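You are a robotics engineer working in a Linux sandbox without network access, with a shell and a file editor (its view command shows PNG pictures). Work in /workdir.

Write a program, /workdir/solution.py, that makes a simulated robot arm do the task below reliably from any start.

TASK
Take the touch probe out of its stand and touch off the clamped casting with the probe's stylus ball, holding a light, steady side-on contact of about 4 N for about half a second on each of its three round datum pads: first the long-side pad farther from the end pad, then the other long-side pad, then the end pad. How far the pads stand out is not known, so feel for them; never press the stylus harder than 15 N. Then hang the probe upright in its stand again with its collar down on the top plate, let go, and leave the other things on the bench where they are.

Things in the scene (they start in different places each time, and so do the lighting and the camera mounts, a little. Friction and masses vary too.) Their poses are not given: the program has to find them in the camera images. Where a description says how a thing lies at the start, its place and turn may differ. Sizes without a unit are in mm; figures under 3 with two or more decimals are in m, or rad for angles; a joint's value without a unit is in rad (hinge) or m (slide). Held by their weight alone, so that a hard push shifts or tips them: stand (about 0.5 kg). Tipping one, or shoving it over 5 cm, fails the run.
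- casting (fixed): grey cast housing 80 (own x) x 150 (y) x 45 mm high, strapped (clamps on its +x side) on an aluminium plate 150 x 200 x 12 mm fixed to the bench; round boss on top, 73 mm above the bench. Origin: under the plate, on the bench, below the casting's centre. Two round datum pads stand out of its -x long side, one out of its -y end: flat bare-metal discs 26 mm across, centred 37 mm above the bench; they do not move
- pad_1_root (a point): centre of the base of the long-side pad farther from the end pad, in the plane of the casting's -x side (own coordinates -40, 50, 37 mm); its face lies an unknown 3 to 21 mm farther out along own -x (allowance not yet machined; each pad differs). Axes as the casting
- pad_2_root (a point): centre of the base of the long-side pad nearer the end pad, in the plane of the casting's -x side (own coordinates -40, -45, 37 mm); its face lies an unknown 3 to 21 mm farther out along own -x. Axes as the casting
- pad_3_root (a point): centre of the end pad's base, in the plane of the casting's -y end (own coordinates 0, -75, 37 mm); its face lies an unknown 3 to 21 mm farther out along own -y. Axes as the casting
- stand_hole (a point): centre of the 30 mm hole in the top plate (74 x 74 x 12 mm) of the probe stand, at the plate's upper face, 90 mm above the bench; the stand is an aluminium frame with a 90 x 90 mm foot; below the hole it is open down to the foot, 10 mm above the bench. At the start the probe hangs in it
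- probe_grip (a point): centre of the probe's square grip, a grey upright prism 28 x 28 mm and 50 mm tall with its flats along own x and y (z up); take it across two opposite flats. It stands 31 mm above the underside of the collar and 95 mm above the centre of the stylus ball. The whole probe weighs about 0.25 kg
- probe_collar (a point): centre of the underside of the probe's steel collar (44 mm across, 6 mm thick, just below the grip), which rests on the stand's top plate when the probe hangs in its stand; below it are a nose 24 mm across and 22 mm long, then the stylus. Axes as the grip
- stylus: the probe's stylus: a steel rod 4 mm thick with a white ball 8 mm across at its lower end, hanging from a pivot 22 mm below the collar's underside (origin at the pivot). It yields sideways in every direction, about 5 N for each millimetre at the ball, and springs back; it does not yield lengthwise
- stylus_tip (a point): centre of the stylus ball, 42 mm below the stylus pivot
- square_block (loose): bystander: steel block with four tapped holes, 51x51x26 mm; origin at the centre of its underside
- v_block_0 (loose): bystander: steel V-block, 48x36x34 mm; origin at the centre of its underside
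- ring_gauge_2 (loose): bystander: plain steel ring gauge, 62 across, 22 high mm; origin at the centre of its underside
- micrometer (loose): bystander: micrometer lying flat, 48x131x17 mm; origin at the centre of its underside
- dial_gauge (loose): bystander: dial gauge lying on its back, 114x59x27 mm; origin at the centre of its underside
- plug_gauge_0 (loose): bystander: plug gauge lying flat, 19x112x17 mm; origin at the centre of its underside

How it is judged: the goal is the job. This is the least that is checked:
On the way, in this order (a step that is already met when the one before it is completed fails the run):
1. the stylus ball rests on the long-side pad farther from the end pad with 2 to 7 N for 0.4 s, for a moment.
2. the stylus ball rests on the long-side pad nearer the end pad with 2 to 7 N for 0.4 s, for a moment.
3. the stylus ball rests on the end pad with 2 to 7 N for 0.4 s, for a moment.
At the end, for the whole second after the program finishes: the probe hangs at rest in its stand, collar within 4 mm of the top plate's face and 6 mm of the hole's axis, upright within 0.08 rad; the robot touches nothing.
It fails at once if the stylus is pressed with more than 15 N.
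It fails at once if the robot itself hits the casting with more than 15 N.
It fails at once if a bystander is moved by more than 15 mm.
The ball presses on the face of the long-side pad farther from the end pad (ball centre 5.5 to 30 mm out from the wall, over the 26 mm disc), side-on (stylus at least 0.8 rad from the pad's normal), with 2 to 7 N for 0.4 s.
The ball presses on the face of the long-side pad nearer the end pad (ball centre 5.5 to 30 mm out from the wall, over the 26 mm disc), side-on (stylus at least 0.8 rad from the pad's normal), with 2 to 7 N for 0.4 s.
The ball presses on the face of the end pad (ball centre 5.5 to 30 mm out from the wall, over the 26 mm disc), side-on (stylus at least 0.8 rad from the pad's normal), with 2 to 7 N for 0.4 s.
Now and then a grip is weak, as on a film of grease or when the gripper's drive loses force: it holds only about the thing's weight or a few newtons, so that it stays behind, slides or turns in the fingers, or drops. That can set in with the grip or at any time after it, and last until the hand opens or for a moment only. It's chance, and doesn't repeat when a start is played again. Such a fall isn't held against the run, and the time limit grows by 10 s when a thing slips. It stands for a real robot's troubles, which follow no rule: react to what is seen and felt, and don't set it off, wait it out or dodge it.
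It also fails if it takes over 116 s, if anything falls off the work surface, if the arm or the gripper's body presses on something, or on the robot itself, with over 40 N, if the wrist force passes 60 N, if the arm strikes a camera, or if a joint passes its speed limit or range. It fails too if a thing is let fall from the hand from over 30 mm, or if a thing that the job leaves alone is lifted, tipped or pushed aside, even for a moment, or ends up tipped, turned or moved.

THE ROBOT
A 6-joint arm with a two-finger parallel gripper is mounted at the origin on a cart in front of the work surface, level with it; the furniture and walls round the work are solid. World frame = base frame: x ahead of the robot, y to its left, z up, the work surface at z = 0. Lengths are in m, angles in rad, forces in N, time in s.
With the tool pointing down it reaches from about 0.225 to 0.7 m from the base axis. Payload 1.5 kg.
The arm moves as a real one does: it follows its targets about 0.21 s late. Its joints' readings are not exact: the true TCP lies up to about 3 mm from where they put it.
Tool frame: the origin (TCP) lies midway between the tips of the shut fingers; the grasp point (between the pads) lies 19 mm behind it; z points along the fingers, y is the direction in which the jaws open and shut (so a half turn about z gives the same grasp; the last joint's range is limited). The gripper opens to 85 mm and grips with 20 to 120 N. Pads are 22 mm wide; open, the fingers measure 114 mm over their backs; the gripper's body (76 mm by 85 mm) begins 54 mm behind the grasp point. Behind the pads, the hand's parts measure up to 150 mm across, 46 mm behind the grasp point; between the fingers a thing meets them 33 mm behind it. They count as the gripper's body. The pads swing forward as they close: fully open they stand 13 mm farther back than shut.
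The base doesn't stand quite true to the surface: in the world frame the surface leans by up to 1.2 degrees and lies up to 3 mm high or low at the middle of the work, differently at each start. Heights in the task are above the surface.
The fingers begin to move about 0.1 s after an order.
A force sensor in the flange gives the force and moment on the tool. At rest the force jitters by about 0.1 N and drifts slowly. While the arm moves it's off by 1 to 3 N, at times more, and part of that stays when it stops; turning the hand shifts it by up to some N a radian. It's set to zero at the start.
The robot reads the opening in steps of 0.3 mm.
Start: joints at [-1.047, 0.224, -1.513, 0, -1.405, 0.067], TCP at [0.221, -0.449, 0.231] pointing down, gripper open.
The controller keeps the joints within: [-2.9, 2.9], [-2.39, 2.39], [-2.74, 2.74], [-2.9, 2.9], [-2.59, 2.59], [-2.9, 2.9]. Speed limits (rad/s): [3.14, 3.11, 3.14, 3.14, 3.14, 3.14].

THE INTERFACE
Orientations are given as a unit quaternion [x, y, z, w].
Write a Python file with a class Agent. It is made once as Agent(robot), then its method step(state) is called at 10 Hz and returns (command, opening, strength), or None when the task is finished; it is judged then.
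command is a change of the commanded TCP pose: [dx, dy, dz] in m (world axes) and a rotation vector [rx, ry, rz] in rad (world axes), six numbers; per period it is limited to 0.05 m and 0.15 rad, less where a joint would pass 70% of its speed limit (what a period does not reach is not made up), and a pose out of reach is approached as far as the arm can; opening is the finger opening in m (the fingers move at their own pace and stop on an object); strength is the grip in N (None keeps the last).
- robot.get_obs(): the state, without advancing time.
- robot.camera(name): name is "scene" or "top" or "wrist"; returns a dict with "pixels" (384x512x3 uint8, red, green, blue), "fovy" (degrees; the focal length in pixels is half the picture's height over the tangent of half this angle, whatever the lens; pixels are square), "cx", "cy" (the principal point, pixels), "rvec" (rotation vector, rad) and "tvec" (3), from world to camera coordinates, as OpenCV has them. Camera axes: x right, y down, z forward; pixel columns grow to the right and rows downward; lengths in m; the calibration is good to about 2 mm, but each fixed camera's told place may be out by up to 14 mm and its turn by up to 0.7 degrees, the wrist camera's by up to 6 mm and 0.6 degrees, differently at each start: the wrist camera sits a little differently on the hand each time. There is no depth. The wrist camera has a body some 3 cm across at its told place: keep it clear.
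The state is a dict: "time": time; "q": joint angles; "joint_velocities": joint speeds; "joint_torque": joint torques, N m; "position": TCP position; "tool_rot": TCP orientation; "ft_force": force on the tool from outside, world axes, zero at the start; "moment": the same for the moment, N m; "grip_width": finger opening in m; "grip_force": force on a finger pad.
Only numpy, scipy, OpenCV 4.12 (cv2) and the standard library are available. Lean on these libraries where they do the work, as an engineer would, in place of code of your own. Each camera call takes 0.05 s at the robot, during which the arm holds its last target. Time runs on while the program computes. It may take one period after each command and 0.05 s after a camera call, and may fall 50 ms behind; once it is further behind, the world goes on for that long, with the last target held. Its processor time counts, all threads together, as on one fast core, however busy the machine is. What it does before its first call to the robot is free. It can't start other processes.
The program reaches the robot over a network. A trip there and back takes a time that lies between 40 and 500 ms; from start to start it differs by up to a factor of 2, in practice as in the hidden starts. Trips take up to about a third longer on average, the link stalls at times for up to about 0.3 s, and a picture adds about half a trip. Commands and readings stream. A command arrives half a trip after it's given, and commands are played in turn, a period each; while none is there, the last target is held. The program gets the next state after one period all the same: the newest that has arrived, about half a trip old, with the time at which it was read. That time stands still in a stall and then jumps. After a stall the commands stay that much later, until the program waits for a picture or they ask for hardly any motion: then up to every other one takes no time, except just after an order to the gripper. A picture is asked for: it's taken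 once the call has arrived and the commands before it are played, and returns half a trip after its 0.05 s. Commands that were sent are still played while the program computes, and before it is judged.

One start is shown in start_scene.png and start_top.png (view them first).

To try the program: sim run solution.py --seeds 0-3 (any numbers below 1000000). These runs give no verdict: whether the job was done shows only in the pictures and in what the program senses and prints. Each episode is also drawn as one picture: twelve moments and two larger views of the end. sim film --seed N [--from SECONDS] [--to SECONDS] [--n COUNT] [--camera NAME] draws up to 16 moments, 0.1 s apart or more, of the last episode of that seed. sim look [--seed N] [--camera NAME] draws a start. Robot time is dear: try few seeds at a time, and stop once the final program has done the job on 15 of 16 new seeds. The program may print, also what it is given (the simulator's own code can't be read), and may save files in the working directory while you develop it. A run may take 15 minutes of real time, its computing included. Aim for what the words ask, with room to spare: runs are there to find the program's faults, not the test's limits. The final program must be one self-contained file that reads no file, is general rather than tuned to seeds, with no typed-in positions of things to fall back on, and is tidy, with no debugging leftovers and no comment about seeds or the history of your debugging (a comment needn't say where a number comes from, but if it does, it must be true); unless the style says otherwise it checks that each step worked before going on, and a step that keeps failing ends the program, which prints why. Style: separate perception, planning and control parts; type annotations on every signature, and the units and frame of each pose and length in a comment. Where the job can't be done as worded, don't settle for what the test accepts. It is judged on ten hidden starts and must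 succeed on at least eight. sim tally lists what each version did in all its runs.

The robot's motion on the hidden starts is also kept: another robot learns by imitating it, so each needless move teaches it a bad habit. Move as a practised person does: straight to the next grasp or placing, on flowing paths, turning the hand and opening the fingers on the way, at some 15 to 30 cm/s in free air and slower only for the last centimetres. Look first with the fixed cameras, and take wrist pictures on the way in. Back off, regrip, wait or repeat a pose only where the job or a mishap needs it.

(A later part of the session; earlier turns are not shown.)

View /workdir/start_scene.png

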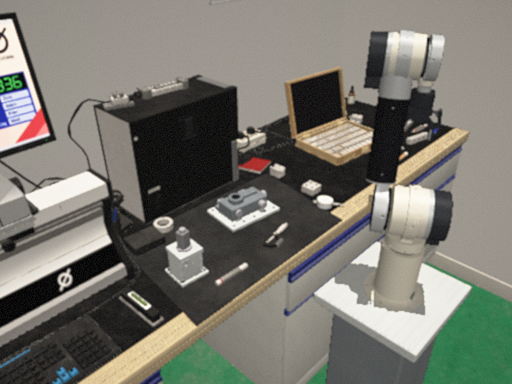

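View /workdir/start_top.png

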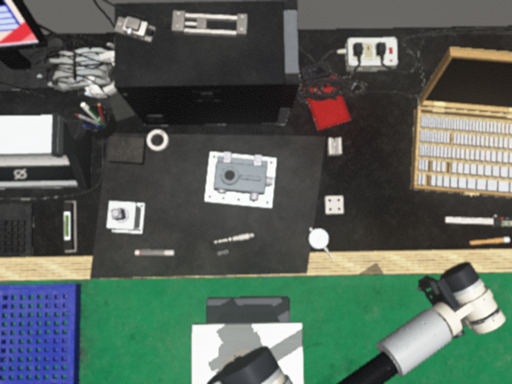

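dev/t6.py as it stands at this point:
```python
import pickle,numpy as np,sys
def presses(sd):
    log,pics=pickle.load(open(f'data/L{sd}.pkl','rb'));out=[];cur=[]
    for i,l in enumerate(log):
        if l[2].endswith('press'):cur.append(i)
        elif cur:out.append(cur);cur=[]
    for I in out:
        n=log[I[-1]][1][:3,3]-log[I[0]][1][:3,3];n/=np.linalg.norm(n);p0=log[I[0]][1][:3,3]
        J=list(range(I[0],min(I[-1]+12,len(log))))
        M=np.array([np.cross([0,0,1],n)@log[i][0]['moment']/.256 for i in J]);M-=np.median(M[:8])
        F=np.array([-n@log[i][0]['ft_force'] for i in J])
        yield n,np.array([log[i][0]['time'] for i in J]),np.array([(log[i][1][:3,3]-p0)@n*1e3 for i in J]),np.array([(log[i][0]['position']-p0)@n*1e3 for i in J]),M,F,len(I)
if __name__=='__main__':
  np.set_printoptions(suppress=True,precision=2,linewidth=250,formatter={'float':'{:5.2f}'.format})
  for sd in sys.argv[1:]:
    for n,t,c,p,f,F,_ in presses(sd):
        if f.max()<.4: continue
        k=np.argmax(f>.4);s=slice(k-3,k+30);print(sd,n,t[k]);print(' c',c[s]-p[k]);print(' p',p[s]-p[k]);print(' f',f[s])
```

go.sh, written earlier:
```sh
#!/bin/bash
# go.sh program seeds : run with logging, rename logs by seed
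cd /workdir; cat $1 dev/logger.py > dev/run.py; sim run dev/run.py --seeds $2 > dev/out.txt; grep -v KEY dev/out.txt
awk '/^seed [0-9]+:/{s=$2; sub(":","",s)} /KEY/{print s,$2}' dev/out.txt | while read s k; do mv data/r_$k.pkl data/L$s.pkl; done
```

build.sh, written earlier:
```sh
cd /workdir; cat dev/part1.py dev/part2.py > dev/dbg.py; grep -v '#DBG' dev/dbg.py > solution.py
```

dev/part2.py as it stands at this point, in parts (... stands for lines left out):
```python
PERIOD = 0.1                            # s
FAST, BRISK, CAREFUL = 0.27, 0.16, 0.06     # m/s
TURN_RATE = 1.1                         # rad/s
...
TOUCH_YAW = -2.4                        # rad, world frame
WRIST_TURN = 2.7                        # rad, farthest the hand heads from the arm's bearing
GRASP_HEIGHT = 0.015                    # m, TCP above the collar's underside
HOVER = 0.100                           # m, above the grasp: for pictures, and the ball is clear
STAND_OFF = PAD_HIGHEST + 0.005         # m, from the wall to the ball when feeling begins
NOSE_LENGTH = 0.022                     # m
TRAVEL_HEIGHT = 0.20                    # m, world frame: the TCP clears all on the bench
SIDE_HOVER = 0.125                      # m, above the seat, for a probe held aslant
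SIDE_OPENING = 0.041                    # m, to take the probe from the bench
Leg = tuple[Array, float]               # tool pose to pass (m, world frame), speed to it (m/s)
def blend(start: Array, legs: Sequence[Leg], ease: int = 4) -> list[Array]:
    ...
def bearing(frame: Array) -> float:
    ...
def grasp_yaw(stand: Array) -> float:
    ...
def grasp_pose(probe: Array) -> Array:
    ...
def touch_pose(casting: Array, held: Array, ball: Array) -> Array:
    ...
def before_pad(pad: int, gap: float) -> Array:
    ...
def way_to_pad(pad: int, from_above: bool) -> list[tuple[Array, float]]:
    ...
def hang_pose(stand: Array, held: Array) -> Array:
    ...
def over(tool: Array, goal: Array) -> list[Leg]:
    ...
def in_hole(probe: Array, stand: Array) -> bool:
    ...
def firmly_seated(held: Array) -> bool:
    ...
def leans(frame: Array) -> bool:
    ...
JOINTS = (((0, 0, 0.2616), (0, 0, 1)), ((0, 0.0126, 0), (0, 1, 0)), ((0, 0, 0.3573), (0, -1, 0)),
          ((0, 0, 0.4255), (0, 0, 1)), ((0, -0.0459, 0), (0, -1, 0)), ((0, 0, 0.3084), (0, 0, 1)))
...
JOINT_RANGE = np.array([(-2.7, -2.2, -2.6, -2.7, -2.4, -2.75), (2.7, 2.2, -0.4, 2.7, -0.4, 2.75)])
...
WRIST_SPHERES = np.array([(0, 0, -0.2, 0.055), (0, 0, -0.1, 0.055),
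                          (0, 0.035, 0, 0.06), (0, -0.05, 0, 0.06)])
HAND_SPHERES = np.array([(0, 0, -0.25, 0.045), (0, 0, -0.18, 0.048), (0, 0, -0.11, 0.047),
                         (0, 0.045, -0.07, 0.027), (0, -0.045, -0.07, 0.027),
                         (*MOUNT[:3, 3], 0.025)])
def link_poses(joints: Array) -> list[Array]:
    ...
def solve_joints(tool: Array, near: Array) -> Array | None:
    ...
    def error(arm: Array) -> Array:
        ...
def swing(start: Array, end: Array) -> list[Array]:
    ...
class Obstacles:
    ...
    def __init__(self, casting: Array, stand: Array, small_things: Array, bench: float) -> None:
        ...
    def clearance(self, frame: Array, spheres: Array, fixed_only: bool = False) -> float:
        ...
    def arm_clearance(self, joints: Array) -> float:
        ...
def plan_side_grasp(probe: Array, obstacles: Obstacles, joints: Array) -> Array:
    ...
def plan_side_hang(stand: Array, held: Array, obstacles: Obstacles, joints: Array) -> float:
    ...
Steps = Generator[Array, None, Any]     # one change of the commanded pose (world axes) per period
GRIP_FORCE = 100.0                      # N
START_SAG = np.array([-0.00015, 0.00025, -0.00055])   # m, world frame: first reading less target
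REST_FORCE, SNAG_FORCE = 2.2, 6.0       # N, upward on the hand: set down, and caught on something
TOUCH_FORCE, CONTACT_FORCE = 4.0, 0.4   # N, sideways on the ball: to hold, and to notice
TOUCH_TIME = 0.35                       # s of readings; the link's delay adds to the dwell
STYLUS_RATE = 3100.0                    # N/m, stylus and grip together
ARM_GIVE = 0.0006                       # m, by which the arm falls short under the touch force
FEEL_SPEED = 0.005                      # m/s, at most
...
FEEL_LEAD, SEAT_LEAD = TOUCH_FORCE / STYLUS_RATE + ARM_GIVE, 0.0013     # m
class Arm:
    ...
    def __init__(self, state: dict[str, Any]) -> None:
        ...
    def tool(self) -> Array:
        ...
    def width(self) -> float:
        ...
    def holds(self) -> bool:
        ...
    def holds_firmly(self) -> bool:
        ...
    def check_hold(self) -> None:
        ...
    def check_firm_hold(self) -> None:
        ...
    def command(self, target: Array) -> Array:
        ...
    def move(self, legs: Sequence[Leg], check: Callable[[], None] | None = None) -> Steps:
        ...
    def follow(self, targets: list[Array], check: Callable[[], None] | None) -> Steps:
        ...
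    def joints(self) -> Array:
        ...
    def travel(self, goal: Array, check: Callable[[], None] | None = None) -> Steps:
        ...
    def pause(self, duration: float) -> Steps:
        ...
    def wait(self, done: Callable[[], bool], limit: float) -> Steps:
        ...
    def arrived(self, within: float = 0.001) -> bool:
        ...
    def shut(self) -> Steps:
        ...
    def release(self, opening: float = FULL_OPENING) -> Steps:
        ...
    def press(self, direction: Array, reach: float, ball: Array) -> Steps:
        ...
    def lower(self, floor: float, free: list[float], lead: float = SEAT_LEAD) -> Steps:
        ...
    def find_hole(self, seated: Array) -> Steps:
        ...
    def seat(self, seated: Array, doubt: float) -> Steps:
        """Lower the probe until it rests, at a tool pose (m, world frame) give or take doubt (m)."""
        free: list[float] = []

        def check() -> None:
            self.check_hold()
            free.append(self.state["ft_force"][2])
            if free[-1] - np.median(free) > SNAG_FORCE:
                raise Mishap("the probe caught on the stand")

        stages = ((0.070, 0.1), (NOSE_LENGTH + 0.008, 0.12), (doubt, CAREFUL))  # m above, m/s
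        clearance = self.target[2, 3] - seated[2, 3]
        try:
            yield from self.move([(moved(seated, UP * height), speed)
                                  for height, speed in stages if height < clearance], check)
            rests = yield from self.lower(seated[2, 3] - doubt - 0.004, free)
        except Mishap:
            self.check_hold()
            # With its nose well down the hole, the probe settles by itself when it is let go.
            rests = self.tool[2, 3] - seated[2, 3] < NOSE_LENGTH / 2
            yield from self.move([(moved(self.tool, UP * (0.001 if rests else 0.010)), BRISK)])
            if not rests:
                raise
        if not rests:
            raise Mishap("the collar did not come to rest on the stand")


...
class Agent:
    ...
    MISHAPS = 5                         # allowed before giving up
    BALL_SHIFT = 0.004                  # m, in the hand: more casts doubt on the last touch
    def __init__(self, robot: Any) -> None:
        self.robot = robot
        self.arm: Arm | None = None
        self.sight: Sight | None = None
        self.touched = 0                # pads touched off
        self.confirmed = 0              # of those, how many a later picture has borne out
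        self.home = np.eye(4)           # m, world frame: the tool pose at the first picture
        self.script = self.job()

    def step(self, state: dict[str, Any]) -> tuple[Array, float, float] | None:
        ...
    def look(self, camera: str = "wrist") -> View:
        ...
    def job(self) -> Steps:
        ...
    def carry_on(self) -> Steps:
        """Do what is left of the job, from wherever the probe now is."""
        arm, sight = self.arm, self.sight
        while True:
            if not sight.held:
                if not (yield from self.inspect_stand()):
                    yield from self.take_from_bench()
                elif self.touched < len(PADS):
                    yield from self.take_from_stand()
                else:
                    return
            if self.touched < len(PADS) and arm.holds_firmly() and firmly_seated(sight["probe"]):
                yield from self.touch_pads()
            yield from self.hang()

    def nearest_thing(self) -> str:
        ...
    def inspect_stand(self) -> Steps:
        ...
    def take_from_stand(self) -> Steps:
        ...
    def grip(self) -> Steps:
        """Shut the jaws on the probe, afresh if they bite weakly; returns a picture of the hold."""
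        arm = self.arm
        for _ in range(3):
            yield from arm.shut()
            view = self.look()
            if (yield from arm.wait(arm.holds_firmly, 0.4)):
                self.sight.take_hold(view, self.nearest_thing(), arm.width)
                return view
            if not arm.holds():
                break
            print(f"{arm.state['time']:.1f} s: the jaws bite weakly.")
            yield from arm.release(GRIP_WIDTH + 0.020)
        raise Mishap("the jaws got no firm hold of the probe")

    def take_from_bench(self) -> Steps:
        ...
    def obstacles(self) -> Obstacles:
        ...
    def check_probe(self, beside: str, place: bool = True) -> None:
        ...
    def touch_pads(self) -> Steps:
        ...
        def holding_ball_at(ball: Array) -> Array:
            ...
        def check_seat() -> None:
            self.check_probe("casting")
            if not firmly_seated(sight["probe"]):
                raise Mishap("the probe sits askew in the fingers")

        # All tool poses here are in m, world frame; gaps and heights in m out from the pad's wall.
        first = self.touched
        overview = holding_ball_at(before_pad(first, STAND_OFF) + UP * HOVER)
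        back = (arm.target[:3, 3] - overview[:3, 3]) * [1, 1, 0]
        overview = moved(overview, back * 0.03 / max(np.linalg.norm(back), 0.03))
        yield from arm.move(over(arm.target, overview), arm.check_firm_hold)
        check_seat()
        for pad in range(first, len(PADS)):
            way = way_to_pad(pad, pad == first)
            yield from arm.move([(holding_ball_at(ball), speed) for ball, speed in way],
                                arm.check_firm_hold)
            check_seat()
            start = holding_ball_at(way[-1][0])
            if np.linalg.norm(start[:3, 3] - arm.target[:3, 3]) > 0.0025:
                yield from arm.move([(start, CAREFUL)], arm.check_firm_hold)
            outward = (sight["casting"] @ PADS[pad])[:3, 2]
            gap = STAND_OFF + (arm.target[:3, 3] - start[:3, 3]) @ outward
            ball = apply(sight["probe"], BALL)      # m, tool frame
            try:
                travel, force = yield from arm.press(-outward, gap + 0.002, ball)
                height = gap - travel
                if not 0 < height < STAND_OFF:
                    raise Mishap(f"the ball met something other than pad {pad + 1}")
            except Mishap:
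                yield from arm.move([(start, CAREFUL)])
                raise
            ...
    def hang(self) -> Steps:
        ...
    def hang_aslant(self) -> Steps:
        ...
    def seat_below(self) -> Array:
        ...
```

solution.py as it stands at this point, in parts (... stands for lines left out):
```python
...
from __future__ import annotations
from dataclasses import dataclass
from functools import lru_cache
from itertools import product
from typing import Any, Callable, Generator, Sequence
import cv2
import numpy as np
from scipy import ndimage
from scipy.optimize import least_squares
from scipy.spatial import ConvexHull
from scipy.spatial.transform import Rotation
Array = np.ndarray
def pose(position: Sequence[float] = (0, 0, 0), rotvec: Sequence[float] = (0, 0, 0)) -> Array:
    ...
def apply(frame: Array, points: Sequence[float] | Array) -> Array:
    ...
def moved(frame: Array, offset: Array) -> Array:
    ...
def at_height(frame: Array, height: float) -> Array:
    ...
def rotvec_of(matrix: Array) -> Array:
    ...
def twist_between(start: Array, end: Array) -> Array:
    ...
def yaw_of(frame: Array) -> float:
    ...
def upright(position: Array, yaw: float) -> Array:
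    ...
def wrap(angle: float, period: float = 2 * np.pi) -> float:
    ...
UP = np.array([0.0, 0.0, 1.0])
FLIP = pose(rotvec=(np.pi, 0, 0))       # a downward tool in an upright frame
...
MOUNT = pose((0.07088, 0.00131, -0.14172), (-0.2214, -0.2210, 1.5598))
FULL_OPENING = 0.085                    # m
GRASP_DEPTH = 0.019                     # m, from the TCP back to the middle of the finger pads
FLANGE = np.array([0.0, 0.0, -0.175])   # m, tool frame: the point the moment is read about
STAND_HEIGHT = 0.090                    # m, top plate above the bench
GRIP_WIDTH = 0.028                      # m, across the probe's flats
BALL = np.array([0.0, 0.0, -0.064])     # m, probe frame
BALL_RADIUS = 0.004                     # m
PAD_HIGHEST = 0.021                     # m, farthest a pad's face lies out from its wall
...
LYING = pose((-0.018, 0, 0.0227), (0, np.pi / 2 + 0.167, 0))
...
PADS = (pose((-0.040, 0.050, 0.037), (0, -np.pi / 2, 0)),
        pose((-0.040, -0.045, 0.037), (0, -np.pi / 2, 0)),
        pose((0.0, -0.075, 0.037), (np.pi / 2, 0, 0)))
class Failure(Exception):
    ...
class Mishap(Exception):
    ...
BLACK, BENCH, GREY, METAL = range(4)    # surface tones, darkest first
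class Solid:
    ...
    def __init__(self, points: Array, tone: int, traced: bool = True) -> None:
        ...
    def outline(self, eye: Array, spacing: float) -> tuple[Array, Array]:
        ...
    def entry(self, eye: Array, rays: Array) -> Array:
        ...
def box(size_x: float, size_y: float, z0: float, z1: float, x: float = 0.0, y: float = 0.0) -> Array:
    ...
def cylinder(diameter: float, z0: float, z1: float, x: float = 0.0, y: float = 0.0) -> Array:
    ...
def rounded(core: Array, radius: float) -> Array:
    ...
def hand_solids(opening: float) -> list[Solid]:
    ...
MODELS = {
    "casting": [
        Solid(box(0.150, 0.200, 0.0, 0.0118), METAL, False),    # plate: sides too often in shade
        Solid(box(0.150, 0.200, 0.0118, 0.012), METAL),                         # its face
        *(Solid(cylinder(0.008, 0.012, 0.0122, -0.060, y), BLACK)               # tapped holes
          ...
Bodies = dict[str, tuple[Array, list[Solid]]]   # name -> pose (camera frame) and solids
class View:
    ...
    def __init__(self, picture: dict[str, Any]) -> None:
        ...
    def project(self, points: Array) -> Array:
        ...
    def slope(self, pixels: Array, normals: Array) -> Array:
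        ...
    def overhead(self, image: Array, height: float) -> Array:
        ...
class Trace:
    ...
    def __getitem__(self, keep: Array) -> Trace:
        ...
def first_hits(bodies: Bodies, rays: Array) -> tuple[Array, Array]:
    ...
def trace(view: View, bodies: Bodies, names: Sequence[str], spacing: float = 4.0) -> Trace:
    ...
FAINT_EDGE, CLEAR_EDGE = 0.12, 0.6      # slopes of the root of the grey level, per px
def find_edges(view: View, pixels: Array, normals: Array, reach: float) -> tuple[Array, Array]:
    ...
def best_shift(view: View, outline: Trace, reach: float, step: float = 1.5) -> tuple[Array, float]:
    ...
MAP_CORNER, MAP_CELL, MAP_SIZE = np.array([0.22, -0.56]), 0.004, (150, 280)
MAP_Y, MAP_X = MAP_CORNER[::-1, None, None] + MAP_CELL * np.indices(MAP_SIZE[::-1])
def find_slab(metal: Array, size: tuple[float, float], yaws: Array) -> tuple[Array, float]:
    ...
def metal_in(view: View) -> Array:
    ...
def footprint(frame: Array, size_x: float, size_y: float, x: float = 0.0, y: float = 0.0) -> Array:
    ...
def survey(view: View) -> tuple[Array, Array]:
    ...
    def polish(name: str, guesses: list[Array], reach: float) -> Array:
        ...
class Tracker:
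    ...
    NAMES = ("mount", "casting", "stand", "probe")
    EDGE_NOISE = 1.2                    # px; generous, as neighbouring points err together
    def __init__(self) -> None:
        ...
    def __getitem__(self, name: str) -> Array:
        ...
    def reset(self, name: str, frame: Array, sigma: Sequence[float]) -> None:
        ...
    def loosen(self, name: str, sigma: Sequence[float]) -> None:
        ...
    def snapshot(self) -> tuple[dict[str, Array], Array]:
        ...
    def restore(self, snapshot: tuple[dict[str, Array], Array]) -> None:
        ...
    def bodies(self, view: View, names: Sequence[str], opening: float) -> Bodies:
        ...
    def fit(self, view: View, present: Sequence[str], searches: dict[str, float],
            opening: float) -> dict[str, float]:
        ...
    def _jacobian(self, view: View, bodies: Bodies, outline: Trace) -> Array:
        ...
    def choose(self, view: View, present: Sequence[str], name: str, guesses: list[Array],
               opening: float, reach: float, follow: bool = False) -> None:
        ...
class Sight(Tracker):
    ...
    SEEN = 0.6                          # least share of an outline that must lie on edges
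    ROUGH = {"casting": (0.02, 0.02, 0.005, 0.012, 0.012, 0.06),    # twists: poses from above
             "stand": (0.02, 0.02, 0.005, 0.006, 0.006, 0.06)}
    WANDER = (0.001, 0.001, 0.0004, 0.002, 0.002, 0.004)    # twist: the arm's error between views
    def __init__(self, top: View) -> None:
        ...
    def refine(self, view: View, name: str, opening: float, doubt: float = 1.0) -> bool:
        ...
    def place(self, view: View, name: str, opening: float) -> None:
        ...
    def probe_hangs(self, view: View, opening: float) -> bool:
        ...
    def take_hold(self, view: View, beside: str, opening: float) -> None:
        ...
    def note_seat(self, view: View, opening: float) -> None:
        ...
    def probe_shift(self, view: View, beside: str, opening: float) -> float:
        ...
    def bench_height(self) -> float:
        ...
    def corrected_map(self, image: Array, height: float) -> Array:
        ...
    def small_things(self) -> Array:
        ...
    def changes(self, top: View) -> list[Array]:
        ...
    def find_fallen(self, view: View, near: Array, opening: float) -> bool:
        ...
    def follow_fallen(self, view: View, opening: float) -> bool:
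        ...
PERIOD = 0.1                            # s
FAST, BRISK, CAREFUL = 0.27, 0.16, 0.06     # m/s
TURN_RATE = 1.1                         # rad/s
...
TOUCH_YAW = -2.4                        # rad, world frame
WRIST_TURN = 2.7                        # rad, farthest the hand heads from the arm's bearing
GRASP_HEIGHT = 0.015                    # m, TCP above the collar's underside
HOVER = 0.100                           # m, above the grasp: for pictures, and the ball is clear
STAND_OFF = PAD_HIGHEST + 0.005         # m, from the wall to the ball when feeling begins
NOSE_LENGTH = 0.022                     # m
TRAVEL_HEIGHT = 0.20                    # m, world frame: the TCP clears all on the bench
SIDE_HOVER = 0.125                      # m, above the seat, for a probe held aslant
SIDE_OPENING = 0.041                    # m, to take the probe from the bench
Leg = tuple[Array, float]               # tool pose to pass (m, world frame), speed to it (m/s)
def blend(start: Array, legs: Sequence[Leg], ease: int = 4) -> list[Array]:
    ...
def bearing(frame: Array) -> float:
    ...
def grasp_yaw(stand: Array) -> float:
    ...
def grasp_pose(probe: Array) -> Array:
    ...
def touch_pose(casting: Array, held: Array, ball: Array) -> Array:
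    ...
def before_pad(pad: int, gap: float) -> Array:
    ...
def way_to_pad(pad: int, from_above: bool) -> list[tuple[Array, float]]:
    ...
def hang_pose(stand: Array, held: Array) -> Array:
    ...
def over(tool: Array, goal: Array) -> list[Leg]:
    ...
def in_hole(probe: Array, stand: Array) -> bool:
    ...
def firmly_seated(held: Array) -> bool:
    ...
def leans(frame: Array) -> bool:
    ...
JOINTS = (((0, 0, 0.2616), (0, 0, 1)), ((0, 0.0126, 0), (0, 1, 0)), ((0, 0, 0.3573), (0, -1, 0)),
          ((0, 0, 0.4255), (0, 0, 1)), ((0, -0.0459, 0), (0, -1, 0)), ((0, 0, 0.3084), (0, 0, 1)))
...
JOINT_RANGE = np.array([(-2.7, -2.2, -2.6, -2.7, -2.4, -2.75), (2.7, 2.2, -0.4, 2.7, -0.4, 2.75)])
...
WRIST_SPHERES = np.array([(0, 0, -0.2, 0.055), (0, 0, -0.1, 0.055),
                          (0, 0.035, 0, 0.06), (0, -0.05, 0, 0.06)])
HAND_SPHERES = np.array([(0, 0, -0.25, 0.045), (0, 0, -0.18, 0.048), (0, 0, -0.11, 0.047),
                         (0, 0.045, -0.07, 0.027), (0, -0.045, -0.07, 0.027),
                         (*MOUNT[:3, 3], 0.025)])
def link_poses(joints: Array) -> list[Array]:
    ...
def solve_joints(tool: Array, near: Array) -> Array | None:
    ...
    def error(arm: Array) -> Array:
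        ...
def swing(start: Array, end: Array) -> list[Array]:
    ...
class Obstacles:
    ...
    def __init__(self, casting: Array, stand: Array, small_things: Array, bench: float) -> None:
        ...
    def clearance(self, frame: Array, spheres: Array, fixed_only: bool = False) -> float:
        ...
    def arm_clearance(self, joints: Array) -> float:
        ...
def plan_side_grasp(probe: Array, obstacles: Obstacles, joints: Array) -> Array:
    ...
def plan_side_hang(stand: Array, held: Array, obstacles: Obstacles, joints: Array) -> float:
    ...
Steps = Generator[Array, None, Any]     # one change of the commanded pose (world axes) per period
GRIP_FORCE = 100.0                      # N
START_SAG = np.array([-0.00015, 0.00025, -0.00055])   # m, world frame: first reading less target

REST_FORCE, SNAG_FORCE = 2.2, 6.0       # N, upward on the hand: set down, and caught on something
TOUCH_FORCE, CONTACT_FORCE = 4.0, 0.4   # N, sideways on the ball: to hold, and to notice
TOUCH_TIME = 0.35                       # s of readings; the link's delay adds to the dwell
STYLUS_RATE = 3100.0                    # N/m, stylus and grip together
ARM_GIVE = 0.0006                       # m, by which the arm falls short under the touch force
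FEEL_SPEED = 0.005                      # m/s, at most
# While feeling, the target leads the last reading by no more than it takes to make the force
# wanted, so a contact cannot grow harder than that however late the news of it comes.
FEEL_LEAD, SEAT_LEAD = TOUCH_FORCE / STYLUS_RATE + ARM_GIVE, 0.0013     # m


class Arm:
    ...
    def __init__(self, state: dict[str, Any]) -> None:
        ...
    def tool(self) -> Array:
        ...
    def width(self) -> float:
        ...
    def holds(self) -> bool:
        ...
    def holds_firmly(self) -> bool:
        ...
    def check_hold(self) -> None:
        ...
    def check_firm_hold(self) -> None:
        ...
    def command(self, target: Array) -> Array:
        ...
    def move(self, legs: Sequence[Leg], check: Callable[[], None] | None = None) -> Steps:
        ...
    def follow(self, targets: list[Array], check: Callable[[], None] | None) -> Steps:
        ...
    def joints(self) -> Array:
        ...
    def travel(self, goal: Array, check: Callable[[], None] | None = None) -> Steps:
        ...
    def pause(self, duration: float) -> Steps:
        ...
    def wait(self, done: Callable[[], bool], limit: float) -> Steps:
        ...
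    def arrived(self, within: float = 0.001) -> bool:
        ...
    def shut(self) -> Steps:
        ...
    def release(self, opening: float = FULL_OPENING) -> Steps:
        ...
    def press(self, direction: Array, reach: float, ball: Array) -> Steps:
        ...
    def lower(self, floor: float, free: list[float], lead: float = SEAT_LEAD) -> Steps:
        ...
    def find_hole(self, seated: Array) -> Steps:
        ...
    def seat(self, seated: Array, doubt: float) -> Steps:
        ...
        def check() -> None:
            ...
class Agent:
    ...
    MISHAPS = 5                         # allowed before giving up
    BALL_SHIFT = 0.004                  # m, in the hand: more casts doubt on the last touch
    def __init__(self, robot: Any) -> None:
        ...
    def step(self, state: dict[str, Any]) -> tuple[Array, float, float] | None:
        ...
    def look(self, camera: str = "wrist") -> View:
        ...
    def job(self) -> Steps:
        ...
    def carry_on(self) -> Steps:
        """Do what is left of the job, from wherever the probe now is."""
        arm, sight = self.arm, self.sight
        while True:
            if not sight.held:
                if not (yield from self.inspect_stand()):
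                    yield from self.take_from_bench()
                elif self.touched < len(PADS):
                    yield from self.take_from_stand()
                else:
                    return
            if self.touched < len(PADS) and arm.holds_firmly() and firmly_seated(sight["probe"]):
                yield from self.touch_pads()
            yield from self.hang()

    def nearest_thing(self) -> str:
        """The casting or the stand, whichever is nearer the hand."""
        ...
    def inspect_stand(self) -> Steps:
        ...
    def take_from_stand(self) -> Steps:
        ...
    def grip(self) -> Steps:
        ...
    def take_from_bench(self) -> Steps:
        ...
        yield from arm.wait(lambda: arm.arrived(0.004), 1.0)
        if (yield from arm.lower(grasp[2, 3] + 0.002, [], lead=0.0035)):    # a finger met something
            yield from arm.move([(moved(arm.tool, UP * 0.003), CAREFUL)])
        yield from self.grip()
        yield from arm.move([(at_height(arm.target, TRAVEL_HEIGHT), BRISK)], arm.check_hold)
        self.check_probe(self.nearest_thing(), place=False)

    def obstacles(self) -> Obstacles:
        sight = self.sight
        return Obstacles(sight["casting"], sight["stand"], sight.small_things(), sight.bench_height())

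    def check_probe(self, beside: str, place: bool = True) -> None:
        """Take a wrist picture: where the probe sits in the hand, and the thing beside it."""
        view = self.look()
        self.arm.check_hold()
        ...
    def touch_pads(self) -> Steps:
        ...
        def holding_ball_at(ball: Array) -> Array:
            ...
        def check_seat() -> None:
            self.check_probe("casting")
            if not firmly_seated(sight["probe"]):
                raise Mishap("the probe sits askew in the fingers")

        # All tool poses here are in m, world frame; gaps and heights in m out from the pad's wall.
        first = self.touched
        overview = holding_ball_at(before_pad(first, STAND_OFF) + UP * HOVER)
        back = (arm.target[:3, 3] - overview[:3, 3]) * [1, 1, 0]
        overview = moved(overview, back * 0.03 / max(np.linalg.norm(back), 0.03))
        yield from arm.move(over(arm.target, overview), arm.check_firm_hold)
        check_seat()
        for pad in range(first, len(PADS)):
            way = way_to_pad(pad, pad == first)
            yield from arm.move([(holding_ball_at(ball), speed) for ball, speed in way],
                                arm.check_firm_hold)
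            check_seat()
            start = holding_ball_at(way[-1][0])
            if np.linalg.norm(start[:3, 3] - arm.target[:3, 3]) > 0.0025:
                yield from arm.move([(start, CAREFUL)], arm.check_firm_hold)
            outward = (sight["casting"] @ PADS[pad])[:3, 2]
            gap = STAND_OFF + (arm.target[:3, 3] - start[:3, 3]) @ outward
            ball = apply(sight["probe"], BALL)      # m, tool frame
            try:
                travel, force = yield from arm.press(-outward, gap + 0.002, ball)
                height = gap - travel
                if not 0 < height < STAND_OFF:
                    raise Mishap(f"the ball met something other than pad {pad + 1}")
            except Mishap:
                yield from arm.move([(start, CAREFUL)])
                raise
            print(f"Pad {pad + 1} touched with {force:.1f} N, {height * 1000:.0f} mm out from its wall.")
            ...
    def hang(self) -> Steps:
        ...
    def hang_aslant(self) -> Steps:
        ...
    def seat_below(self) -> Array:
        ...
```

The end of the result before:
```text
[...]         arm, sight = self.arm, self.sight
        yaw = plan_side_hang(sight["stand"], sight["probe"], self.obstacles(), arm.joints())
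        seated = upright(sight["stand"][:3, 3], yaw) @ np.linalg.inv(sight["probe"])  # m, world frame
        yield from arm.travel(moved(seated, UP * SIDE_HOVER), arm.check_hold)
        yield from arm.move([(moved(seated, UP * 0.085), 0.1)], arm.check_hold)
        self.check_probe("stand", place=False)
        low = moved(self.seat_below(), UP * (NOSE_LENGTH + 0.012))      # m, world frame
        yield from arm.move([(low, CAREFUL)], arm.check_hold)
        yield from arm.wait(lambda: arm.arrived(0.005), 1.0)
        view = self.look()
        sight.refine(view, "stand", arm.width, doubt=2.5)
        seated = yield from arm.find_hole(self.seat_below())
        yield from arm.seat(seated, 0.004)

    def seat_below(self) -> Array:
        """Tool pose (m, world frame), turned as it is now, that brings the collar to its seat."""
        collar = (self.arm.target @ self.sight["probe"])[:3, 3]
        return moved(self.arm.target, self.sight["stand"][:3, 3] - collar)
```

```bash
cd /workdir && python3 - <<'E'
def sub(path, pairs):
    s=open(path).read()
    for a,b in pairs:
        assert s.count(a)==1,(s.count(a),a)
        s=s.replace(a,b)
    open(path,'w').write(s)
sub('dev/part2.py',[
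('''touched with {force:.1f} N, {height * 1000:.0f} mm out from its wall.")''','''touched with {force:.1f} N, {height * 1000:.0f} mm from its wall.")'''),
('''        while True:
            if not sight.held:''','''        for _ in range(self.MISHAPS):
            if not sight.held:'''),
('''            yield from self.hang()

''','''            yield from self.hang()
        raise Failure("the probe keeps having to be hung up and taken again")

'''),
('''    def obstacles(self) -> Obstacles:
''','''    def obstacles(self) -> Obstacles:
        """What the arm must keep clear of, as last seen."""
'''),
])
E
sh dev/build.sh; grep -n -i "seed\|debug\|DBG" solution.py; sim run solution.py --seeds 100-103
```

```text
seed 100: ran (35.12 s, 0.2 s of it while the program computed)
  peaks (forces smoothed over 0.04 s; joint_speed as a share of its limit): {'wrist_N': 13.61, 'joint_speed': 0.34}
  printed:
    Pad 1 touched with 3.2 N, 14 mm from its wall.
    Pad 2 touched with 3.2 N, 17 mm from its wall.
    Pad 3 touched with 4.0 N, 17 mm from its wall.
    Done: three pads touched off, and the probe hangs in its stand.
seed 101: ran (36.26 s, 0.2 s of it while the program computed)
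  peaks (forces smoothed over 0.04 s; joint_speed as a share of its limit): {'wrist_N': 16.68, 'joint_speed': 0.33}
  printed:
    Pad 1 touched with 3.4 N, 19 mm from its wall.
    Pad 2 touched with 3.5 N, 16 mm from its wall.
    Pad 3 touched with 3.3 N, 11 mm from its wall.
    Done: three pads touched off, and the probe hangs in its stand.
seed 102: ran (37.99 s, 0.21 s of it while the program computed)
  peaks (forces smoothed over 0.04 s; joint_speed as a share of its limit): {'wrist_N': 12.09, 'joint_speed': 0.43}
  printed:
    Pad 1 touched with 3.6 N, 8 mm from its wall.
    Pad 2 touched with 3.4 N, 6 mm from its wall.
    Pad 3 touched with 4.1 N, 14 mm from its wall.
    Done: three pads touched off, and the probe hangs in its stand.
seed 103: ran (39.06 s, 0.19 s of it while the program computed)
  peaks (forces smoothed over 0.04 s; joint_speed as a share of its limit): {'wrist_N': 12.66, 'joint_speed': 0.26}
  printed:
    Pad 1 touched with 3.5 N, 15 mm from its wall.
    Pad 2 touched with 3.4 N, 8 mm from its wall.
    Pad 3 touched with 3.8 N, 19 mm from its wall.
    Done: three pads touched off, and the probe hangs in its stand.
seed 100 drawn, picture: /workdir/pics/film_43_100.png
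seed 101 drawn, picture: /workdir/pics/film_43_101.png
seed 102 drawn, picture: /workdir/pics/film_43_102.png
seed 103 drawn, picture: /workdir/pics/film_43_103.png
4 run
```

View /workdir/pics/film_43_100.png

```bash
cd /workdir && python3 dev/t6.py 25 | cut -c1-170
```

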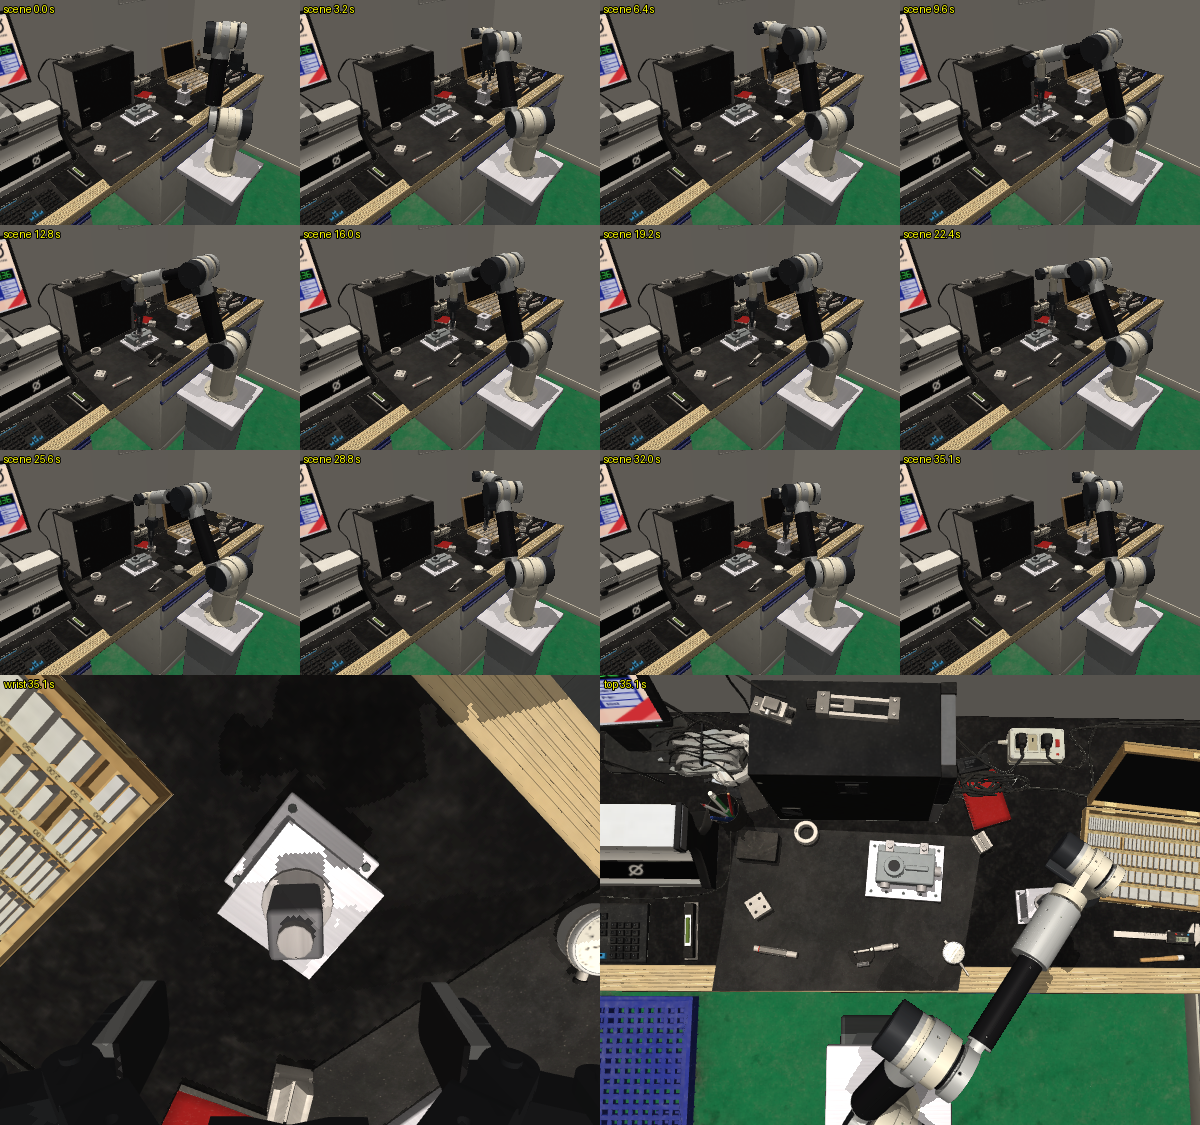

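```text
25 [ 0.98  0.22 -0.01] 64.9417
 c [ 1.27  1.46  1.66  1.68  1.68  1.68  1.68  1.68  1.68  1.68  1.68  0.24 -2.62 -6.92 -12.32 -16.11 -18.32 -18.93 -18.28 -17.64 -17.00 -16.51]
 p [-0.57 -0.38 -0.19  0.00  0.33  0.53  0.74  0.83  1.05  1.11  1.15  1.17  1.20  1.22  1.23  1.23  1.23  0.40 -2.12 -7.21 -11.43 -14.85]
 f [-0.08 -0.10  0.08  0.46  1.25  1.76  2.26  2.50  3.14  3.35  3.40  3.52  3.58  3.62  3.67  3.65  3.68  0.73 -0.10  0.09  0.10  0.06]
25 [ 0.98  0.22 -0.01] 70.4917
 c [ 1.04  1.45  1.65  1.65  1.65  1.65  1.65  1.65  1.65  1.65  0.22 -2.65 -6.06 -8.99 -10.00 -9.10 -6.11  0.21  9.88 22.89 38.18]
 p [-0.80 -0.39 -0.19  0.00  0.22  0.39  0.39  0.89  1.01  1.08  1.11  1.15  1.18  1.18  1.18  0.76 -0.66 -3.63 -6.27 -9.19 -8.88]
 f [-0.05  0.02  0.29  0.74  1.22  1.69  1.69  3.05  3.38  3.60  3.71  3.79  3.85  3.93  3.90  1.92 -0.07  0.15  0.06  0.22  0.25]
25 [-0.22  0.98 -0.01] 78.8083
 c [ 1.14  1.43  1.68  1.68  1.68  1.68  1.68  1.68  1.68  1.68  1.68  0.21 -2.29 -4.83 -7.38 -8.50 -8.60 -8.70 -4.95  5.34 22.15 45.49]
 p [-0.70 -0.41 -0.16  0.00  0.23  0.37  0.61  0.82  0.94  1.02  1.10  1.14  1.19  1.22  1.25  1.26  1.25  1.25  0.66 -0.67 -5.03 -6.47]
 f [ 0.02  0.01  0.39  0.65  1.24  1.62  2.23  2.89  3.22  3.46  3.66  3.82  3.98  4.02  4.09  4.16  4.11  4.16  1.78  0.05  0.16  0.17]
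```

```bash
cd /workdir && sed -i 's/^ARM_GIVE = 0.0006 /ARM_GIVE = 0.0007 /' dev/part2.py && sh dev/build.sh && sim run solution.py --seeds 104-107 | tee dev/f1.txt
```

```text
seed 104: ran (40.83 s, 0.2 s of it while the program computed)
  peaks (forces smoothed over 0.04 s; joint_speed as a share of its limit): {'wrist_N': 13.95, 'joint_speed': 0.25}
  printed:
    Pad 1 touched with 3.5 N, 19 mm from its wall.
    Pad 2 touched with 4.0 N, 6 mm from its wall.
    Pad 3 touched with 3.6 N, 4 mm from its wall.
    Done: three pads touched off, and the probe hangs in its stand.
seed 105: ran (34.33 s, 0.18 s of it while the program computed)
  peaks (forces smoothed over 0.04 s; joint_speed as a share of its limit): {'wrist_N': 14.31, 'joint_speed': 0.25}
  printed:
    Pad 1 touched with 3.7 N, 21 mm from its wall.
    Pad 2 touched with 3.9 N, 20 mm from its wall.
    Pad 3 touched with 3.8 N, 18 mm from its wall.
    Done: three pads touched off, and the probe hangs in its stand.
seed 106: ran (38.64 s, 0.2 s of it while the program computed)
  peaks (forces smoothed over 0.04 s; joint_speed as a share of its limit): {'wrist_N': 11.59, 'joint_speed': 0.25}
  printed:
    Pad 1 touched with 3.6 N, 7 mm from its wall.
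    Pad 2 touched with 3.5 N, 19 mm from its wall.
    Pad 3 touched with 3.5 N, 8 mm from its wall.
    Done: three pads touched off, and the probe hangs in its stand.
seed 107: ran (37.49 s, 0.22 s of it while the program computed)
  peaks (forces smoothed over 0.04 s; joint_speed as a share of its limit): {'wrist_N': 13.36, 'joint_speed': 0.49}
  printed:
    Pad 1 touched with 3.6 N, 16 mm from its wall.
    Pad 2 touched with 3.9 N, 7 mm from its wall.
    Pad 3 touched with 4.0 N, 4 mm from its wall.
    Done: three pads touched off, and the probe hangs in its stand.
seed 104 drawn, picture: /workdir/pics/film_47_104.png
seed 105 drawn, picture: /workdir/pics/film_47_105.png
seed 106 drawn, picture: /workdir/pics/film_47_106.png
seed 107 drawn, picture: /workdir/pics/film_47_107.png
4 run
```

```bash
cd /workdir && sim run solution.py --seeds 108-111 | tee dev/f2.txt
```

```text
seed 108: ran (37.74 s, 0.2 s of it while the program computed)
  peaks (forces smoothed over 0.04 s; joint_speed as a share of its limit): {'wrist_N': 16.42, 'joint_speed': 0.41}
  printed:
    Pad 1 touched with 3.5 N, 20 mm from its wall.
    Pad 2 touched with 3.7 N, 9 mm from its wall.
    Pad 3 touched with 4.1 N, 5 mm from its wall.
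    Done: three pads touched off, and the probe hangs in its stand.
seed 109: ran (42.16 s, 0.19 s of it while the program computed)
  peaks (forces smoothed over 0.04 s; joint_speed as a share of its limit): {'wrist_N': 13.13, 'joint_speed': 0.26}
  printed:
    Pad 1 touched with 3.4 N, 20 mm from its wall.
    Pad 2 touched with 3.6 N, 8 mm from its wall.
    Pad 3 touched with 3.6 N, 5 mm from its wall.
    Done: three pads touched off, and the probe hangs in its stand.
seed 110: ran (78.26 s, 0.37 s of it while the program computed)
  peaks (forces smoothed over 0.04 s; joint_speed as a share of its limit): {'wrist_N': 14.03, 'joint_speed': 0.28}
  printed:
    20.4 s: the probe gives way in the fingers.
    34.7 s: the probe gives way in the fingers.
    48.1 s: the probe gives way in the fingers.
    61.3 s: the probe gives way in the fingers.
    75.0 s: the probe gives way in the fingers.
    76.8 s: the probe sits askew in the fingers.
    Giving up: too many mishaps, the last being that the probe sits askew in the fingers.
seed 111: ran (36.98 s, 0.21 s of it while the program computed)
  peaks (forces smoothed over 0.04 s; joint_speed as a share of its limit): {'wrist_N': 11.89, 'joint_speed': 0.29}
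  printed:
    7.2 s: the jaws bite weakly.
    Pad 1 touched with 3.6 N, 19 mm from its wall.
    Pad 2 touched with 3.4 N, 18 mm from its wall.
    Pad 3 touched with 4.3 N, 18 mm from its wall.
    Done: three pads touched off, and the probe hangs in its stand.
seed 108 drawn, picture: /workdir/pics/film_51_108.png
seed 109 drawn, picture: /workdir/pics/film_51_109.png
seed 110 drawn, picture: /workdir/pics/film_51_110.png
seed 111 drawn, picture: /workdir/pics/film_51_111.png
4 run
```

```bash
cd /workdir && sim film --seed 110 --from 6 --to 78 --n 16 --camera wrist
```

```text
picture: /workdir/pics/part_0_110.png
```

View /workdir/pics/part_0_110.png

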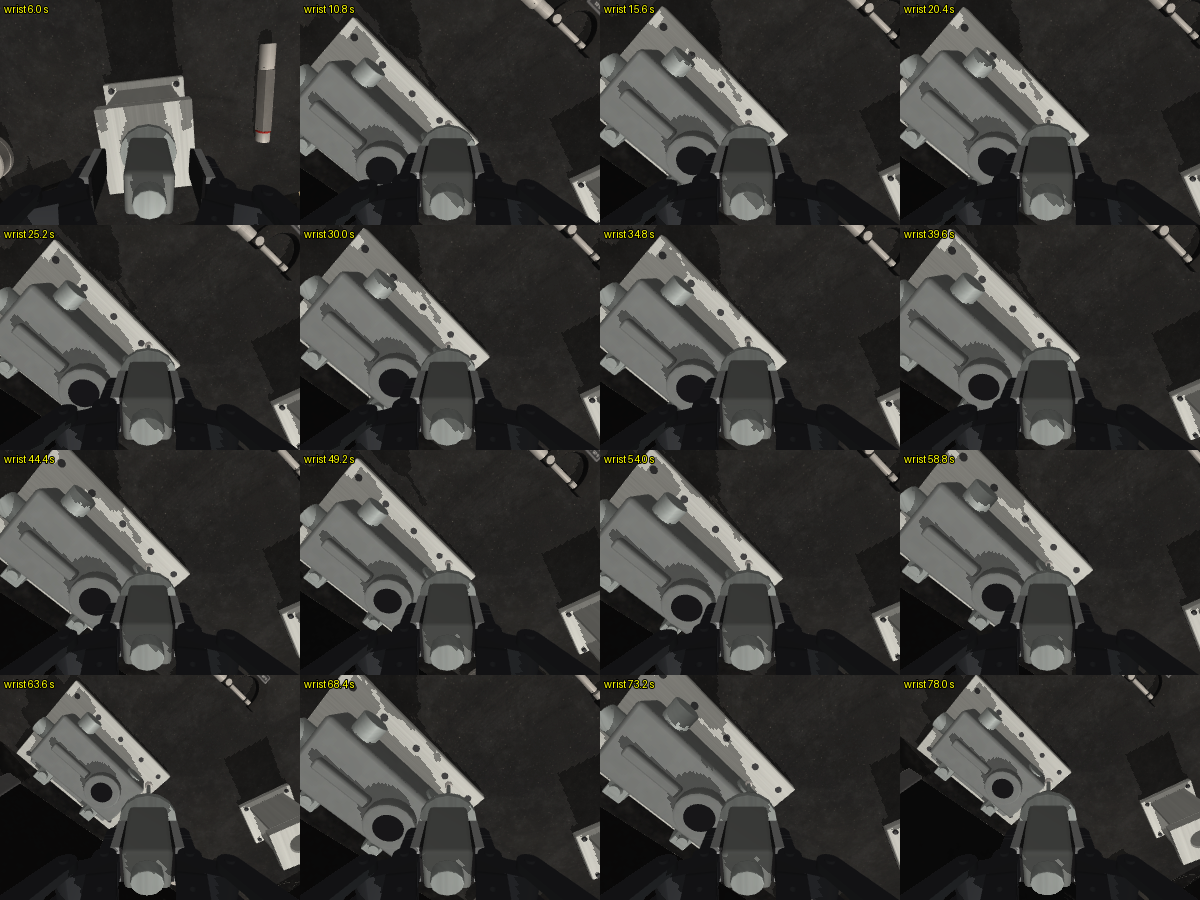

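```bash
cd /workdir && python3 - <<'E'
def sub(path, pairs):
    s=open(path).read()
    for a,b in pairs:
        assert s.count(a)==1,(s.count(a),a)
        s=s.replace(a,b)
    open(path,'w').write(s)
sub('dev/part2.py',[
('''        self.home = np.eye(4) ''','''        self.slippery = False           # whether a touch has failed with the present grip
        self.home = np.eye(4) '''),
('''            if self.touched < len(PADS) and arm.holds_firmly() and firmly_seated(sight["probe"]):
''','''            sound = arm.holds_firmly() and firmly_seated(sight["probe"]) and not self.slippery
            if sound and self.touched < len(PADS):
'''),
('''                self.sight.take_hold(view, self.nearest_thing(), arm.width)
''','''                self.sight.take_hold(view, self.nearest_thing(), arm.width)
                self.slippery = False
'''),
('''            except Mishap:
                yield from arm.move([(start, CAREFUL)])
''','''            except Mishap:
                self.slippery = True    # a greasy grip reads as firm, and shows only under load
                yield from arm.move([(start, CAREFUL)])
'''),
])
E
sh dev/build.sh
cat > dev/soft.py <<'E'

_step=Agent.step
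_obs=Agent.look
def _fake(self,st):
    if getattr(self,'soft',True): st=dict(st,grip_force=st['grip_force']*5)
    return st
def _look(self,camera='wrist'):
    v=_obs(self,camera);self.arm.state=_fake(self,self.arm.state);return v
def _dstep(self,st):
    out=_step(self,_fake(self,st))
    if out is None: return out
    if self.sight.held: self.had=True
    elif getattr(self,'had',False): self.soft=False
    return out[0],out[1],20. if getattr(self,'soft',True) else out[2]
Agent.step=_dstep;Agent.look=_look
E
cat dev/dbg.py dev/soft.py > dev/b.py; dev/go.sh dev/b.py 110 | cut -c1-200
```

```text
seed 110: ran (38.38 s, 0.18 s of it while the program computed)
  peaks (forces smoothed over 0.04 s; joint_speed as a share of its limit): {'wrist_N': 7.15, 'joint_speed': 0.29}
  printed:
    share 0.98 share 0.97 look casting 0.5 [ -1.4   0.1 -16.8   1.   -0.9   0.4] [626.1 -29.5  -1.2]
    share 0.89 look casting 0.2 [ -1.4   0.1 -16.9   1.1  -1.8   0.6] [626.3 -28.9  -1.2]
    Pad 1 touched with 3.3 N, 3 mm from its wall.
    share 0.86 look casting 0.5 [ -1.2   0.  -17.    1.2  -5.4   0.3] [625.2 -28.7  -1.2]
    Pad 2 touched with 3.7 N, 19 mm from its wall.
    share 0.84 look casting 0.1 [ -1.3   0.  -17.1   1.3  -6.3   0.2] [624.2 -28.8  -1. ]
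    Pad 3 touched with 3.9 N, 20 mm from its wall.
    share 0.96 look stand 0.3 [ -1.3   0.  -17.3   1.7  -7.9   0.2] [489.3 263.5  89.4]
    Done: three pads touched off, and the probe hangs in its stand.
seed 110 drawn, picture: /workdir/pics/film_52_110.png
1 run
```

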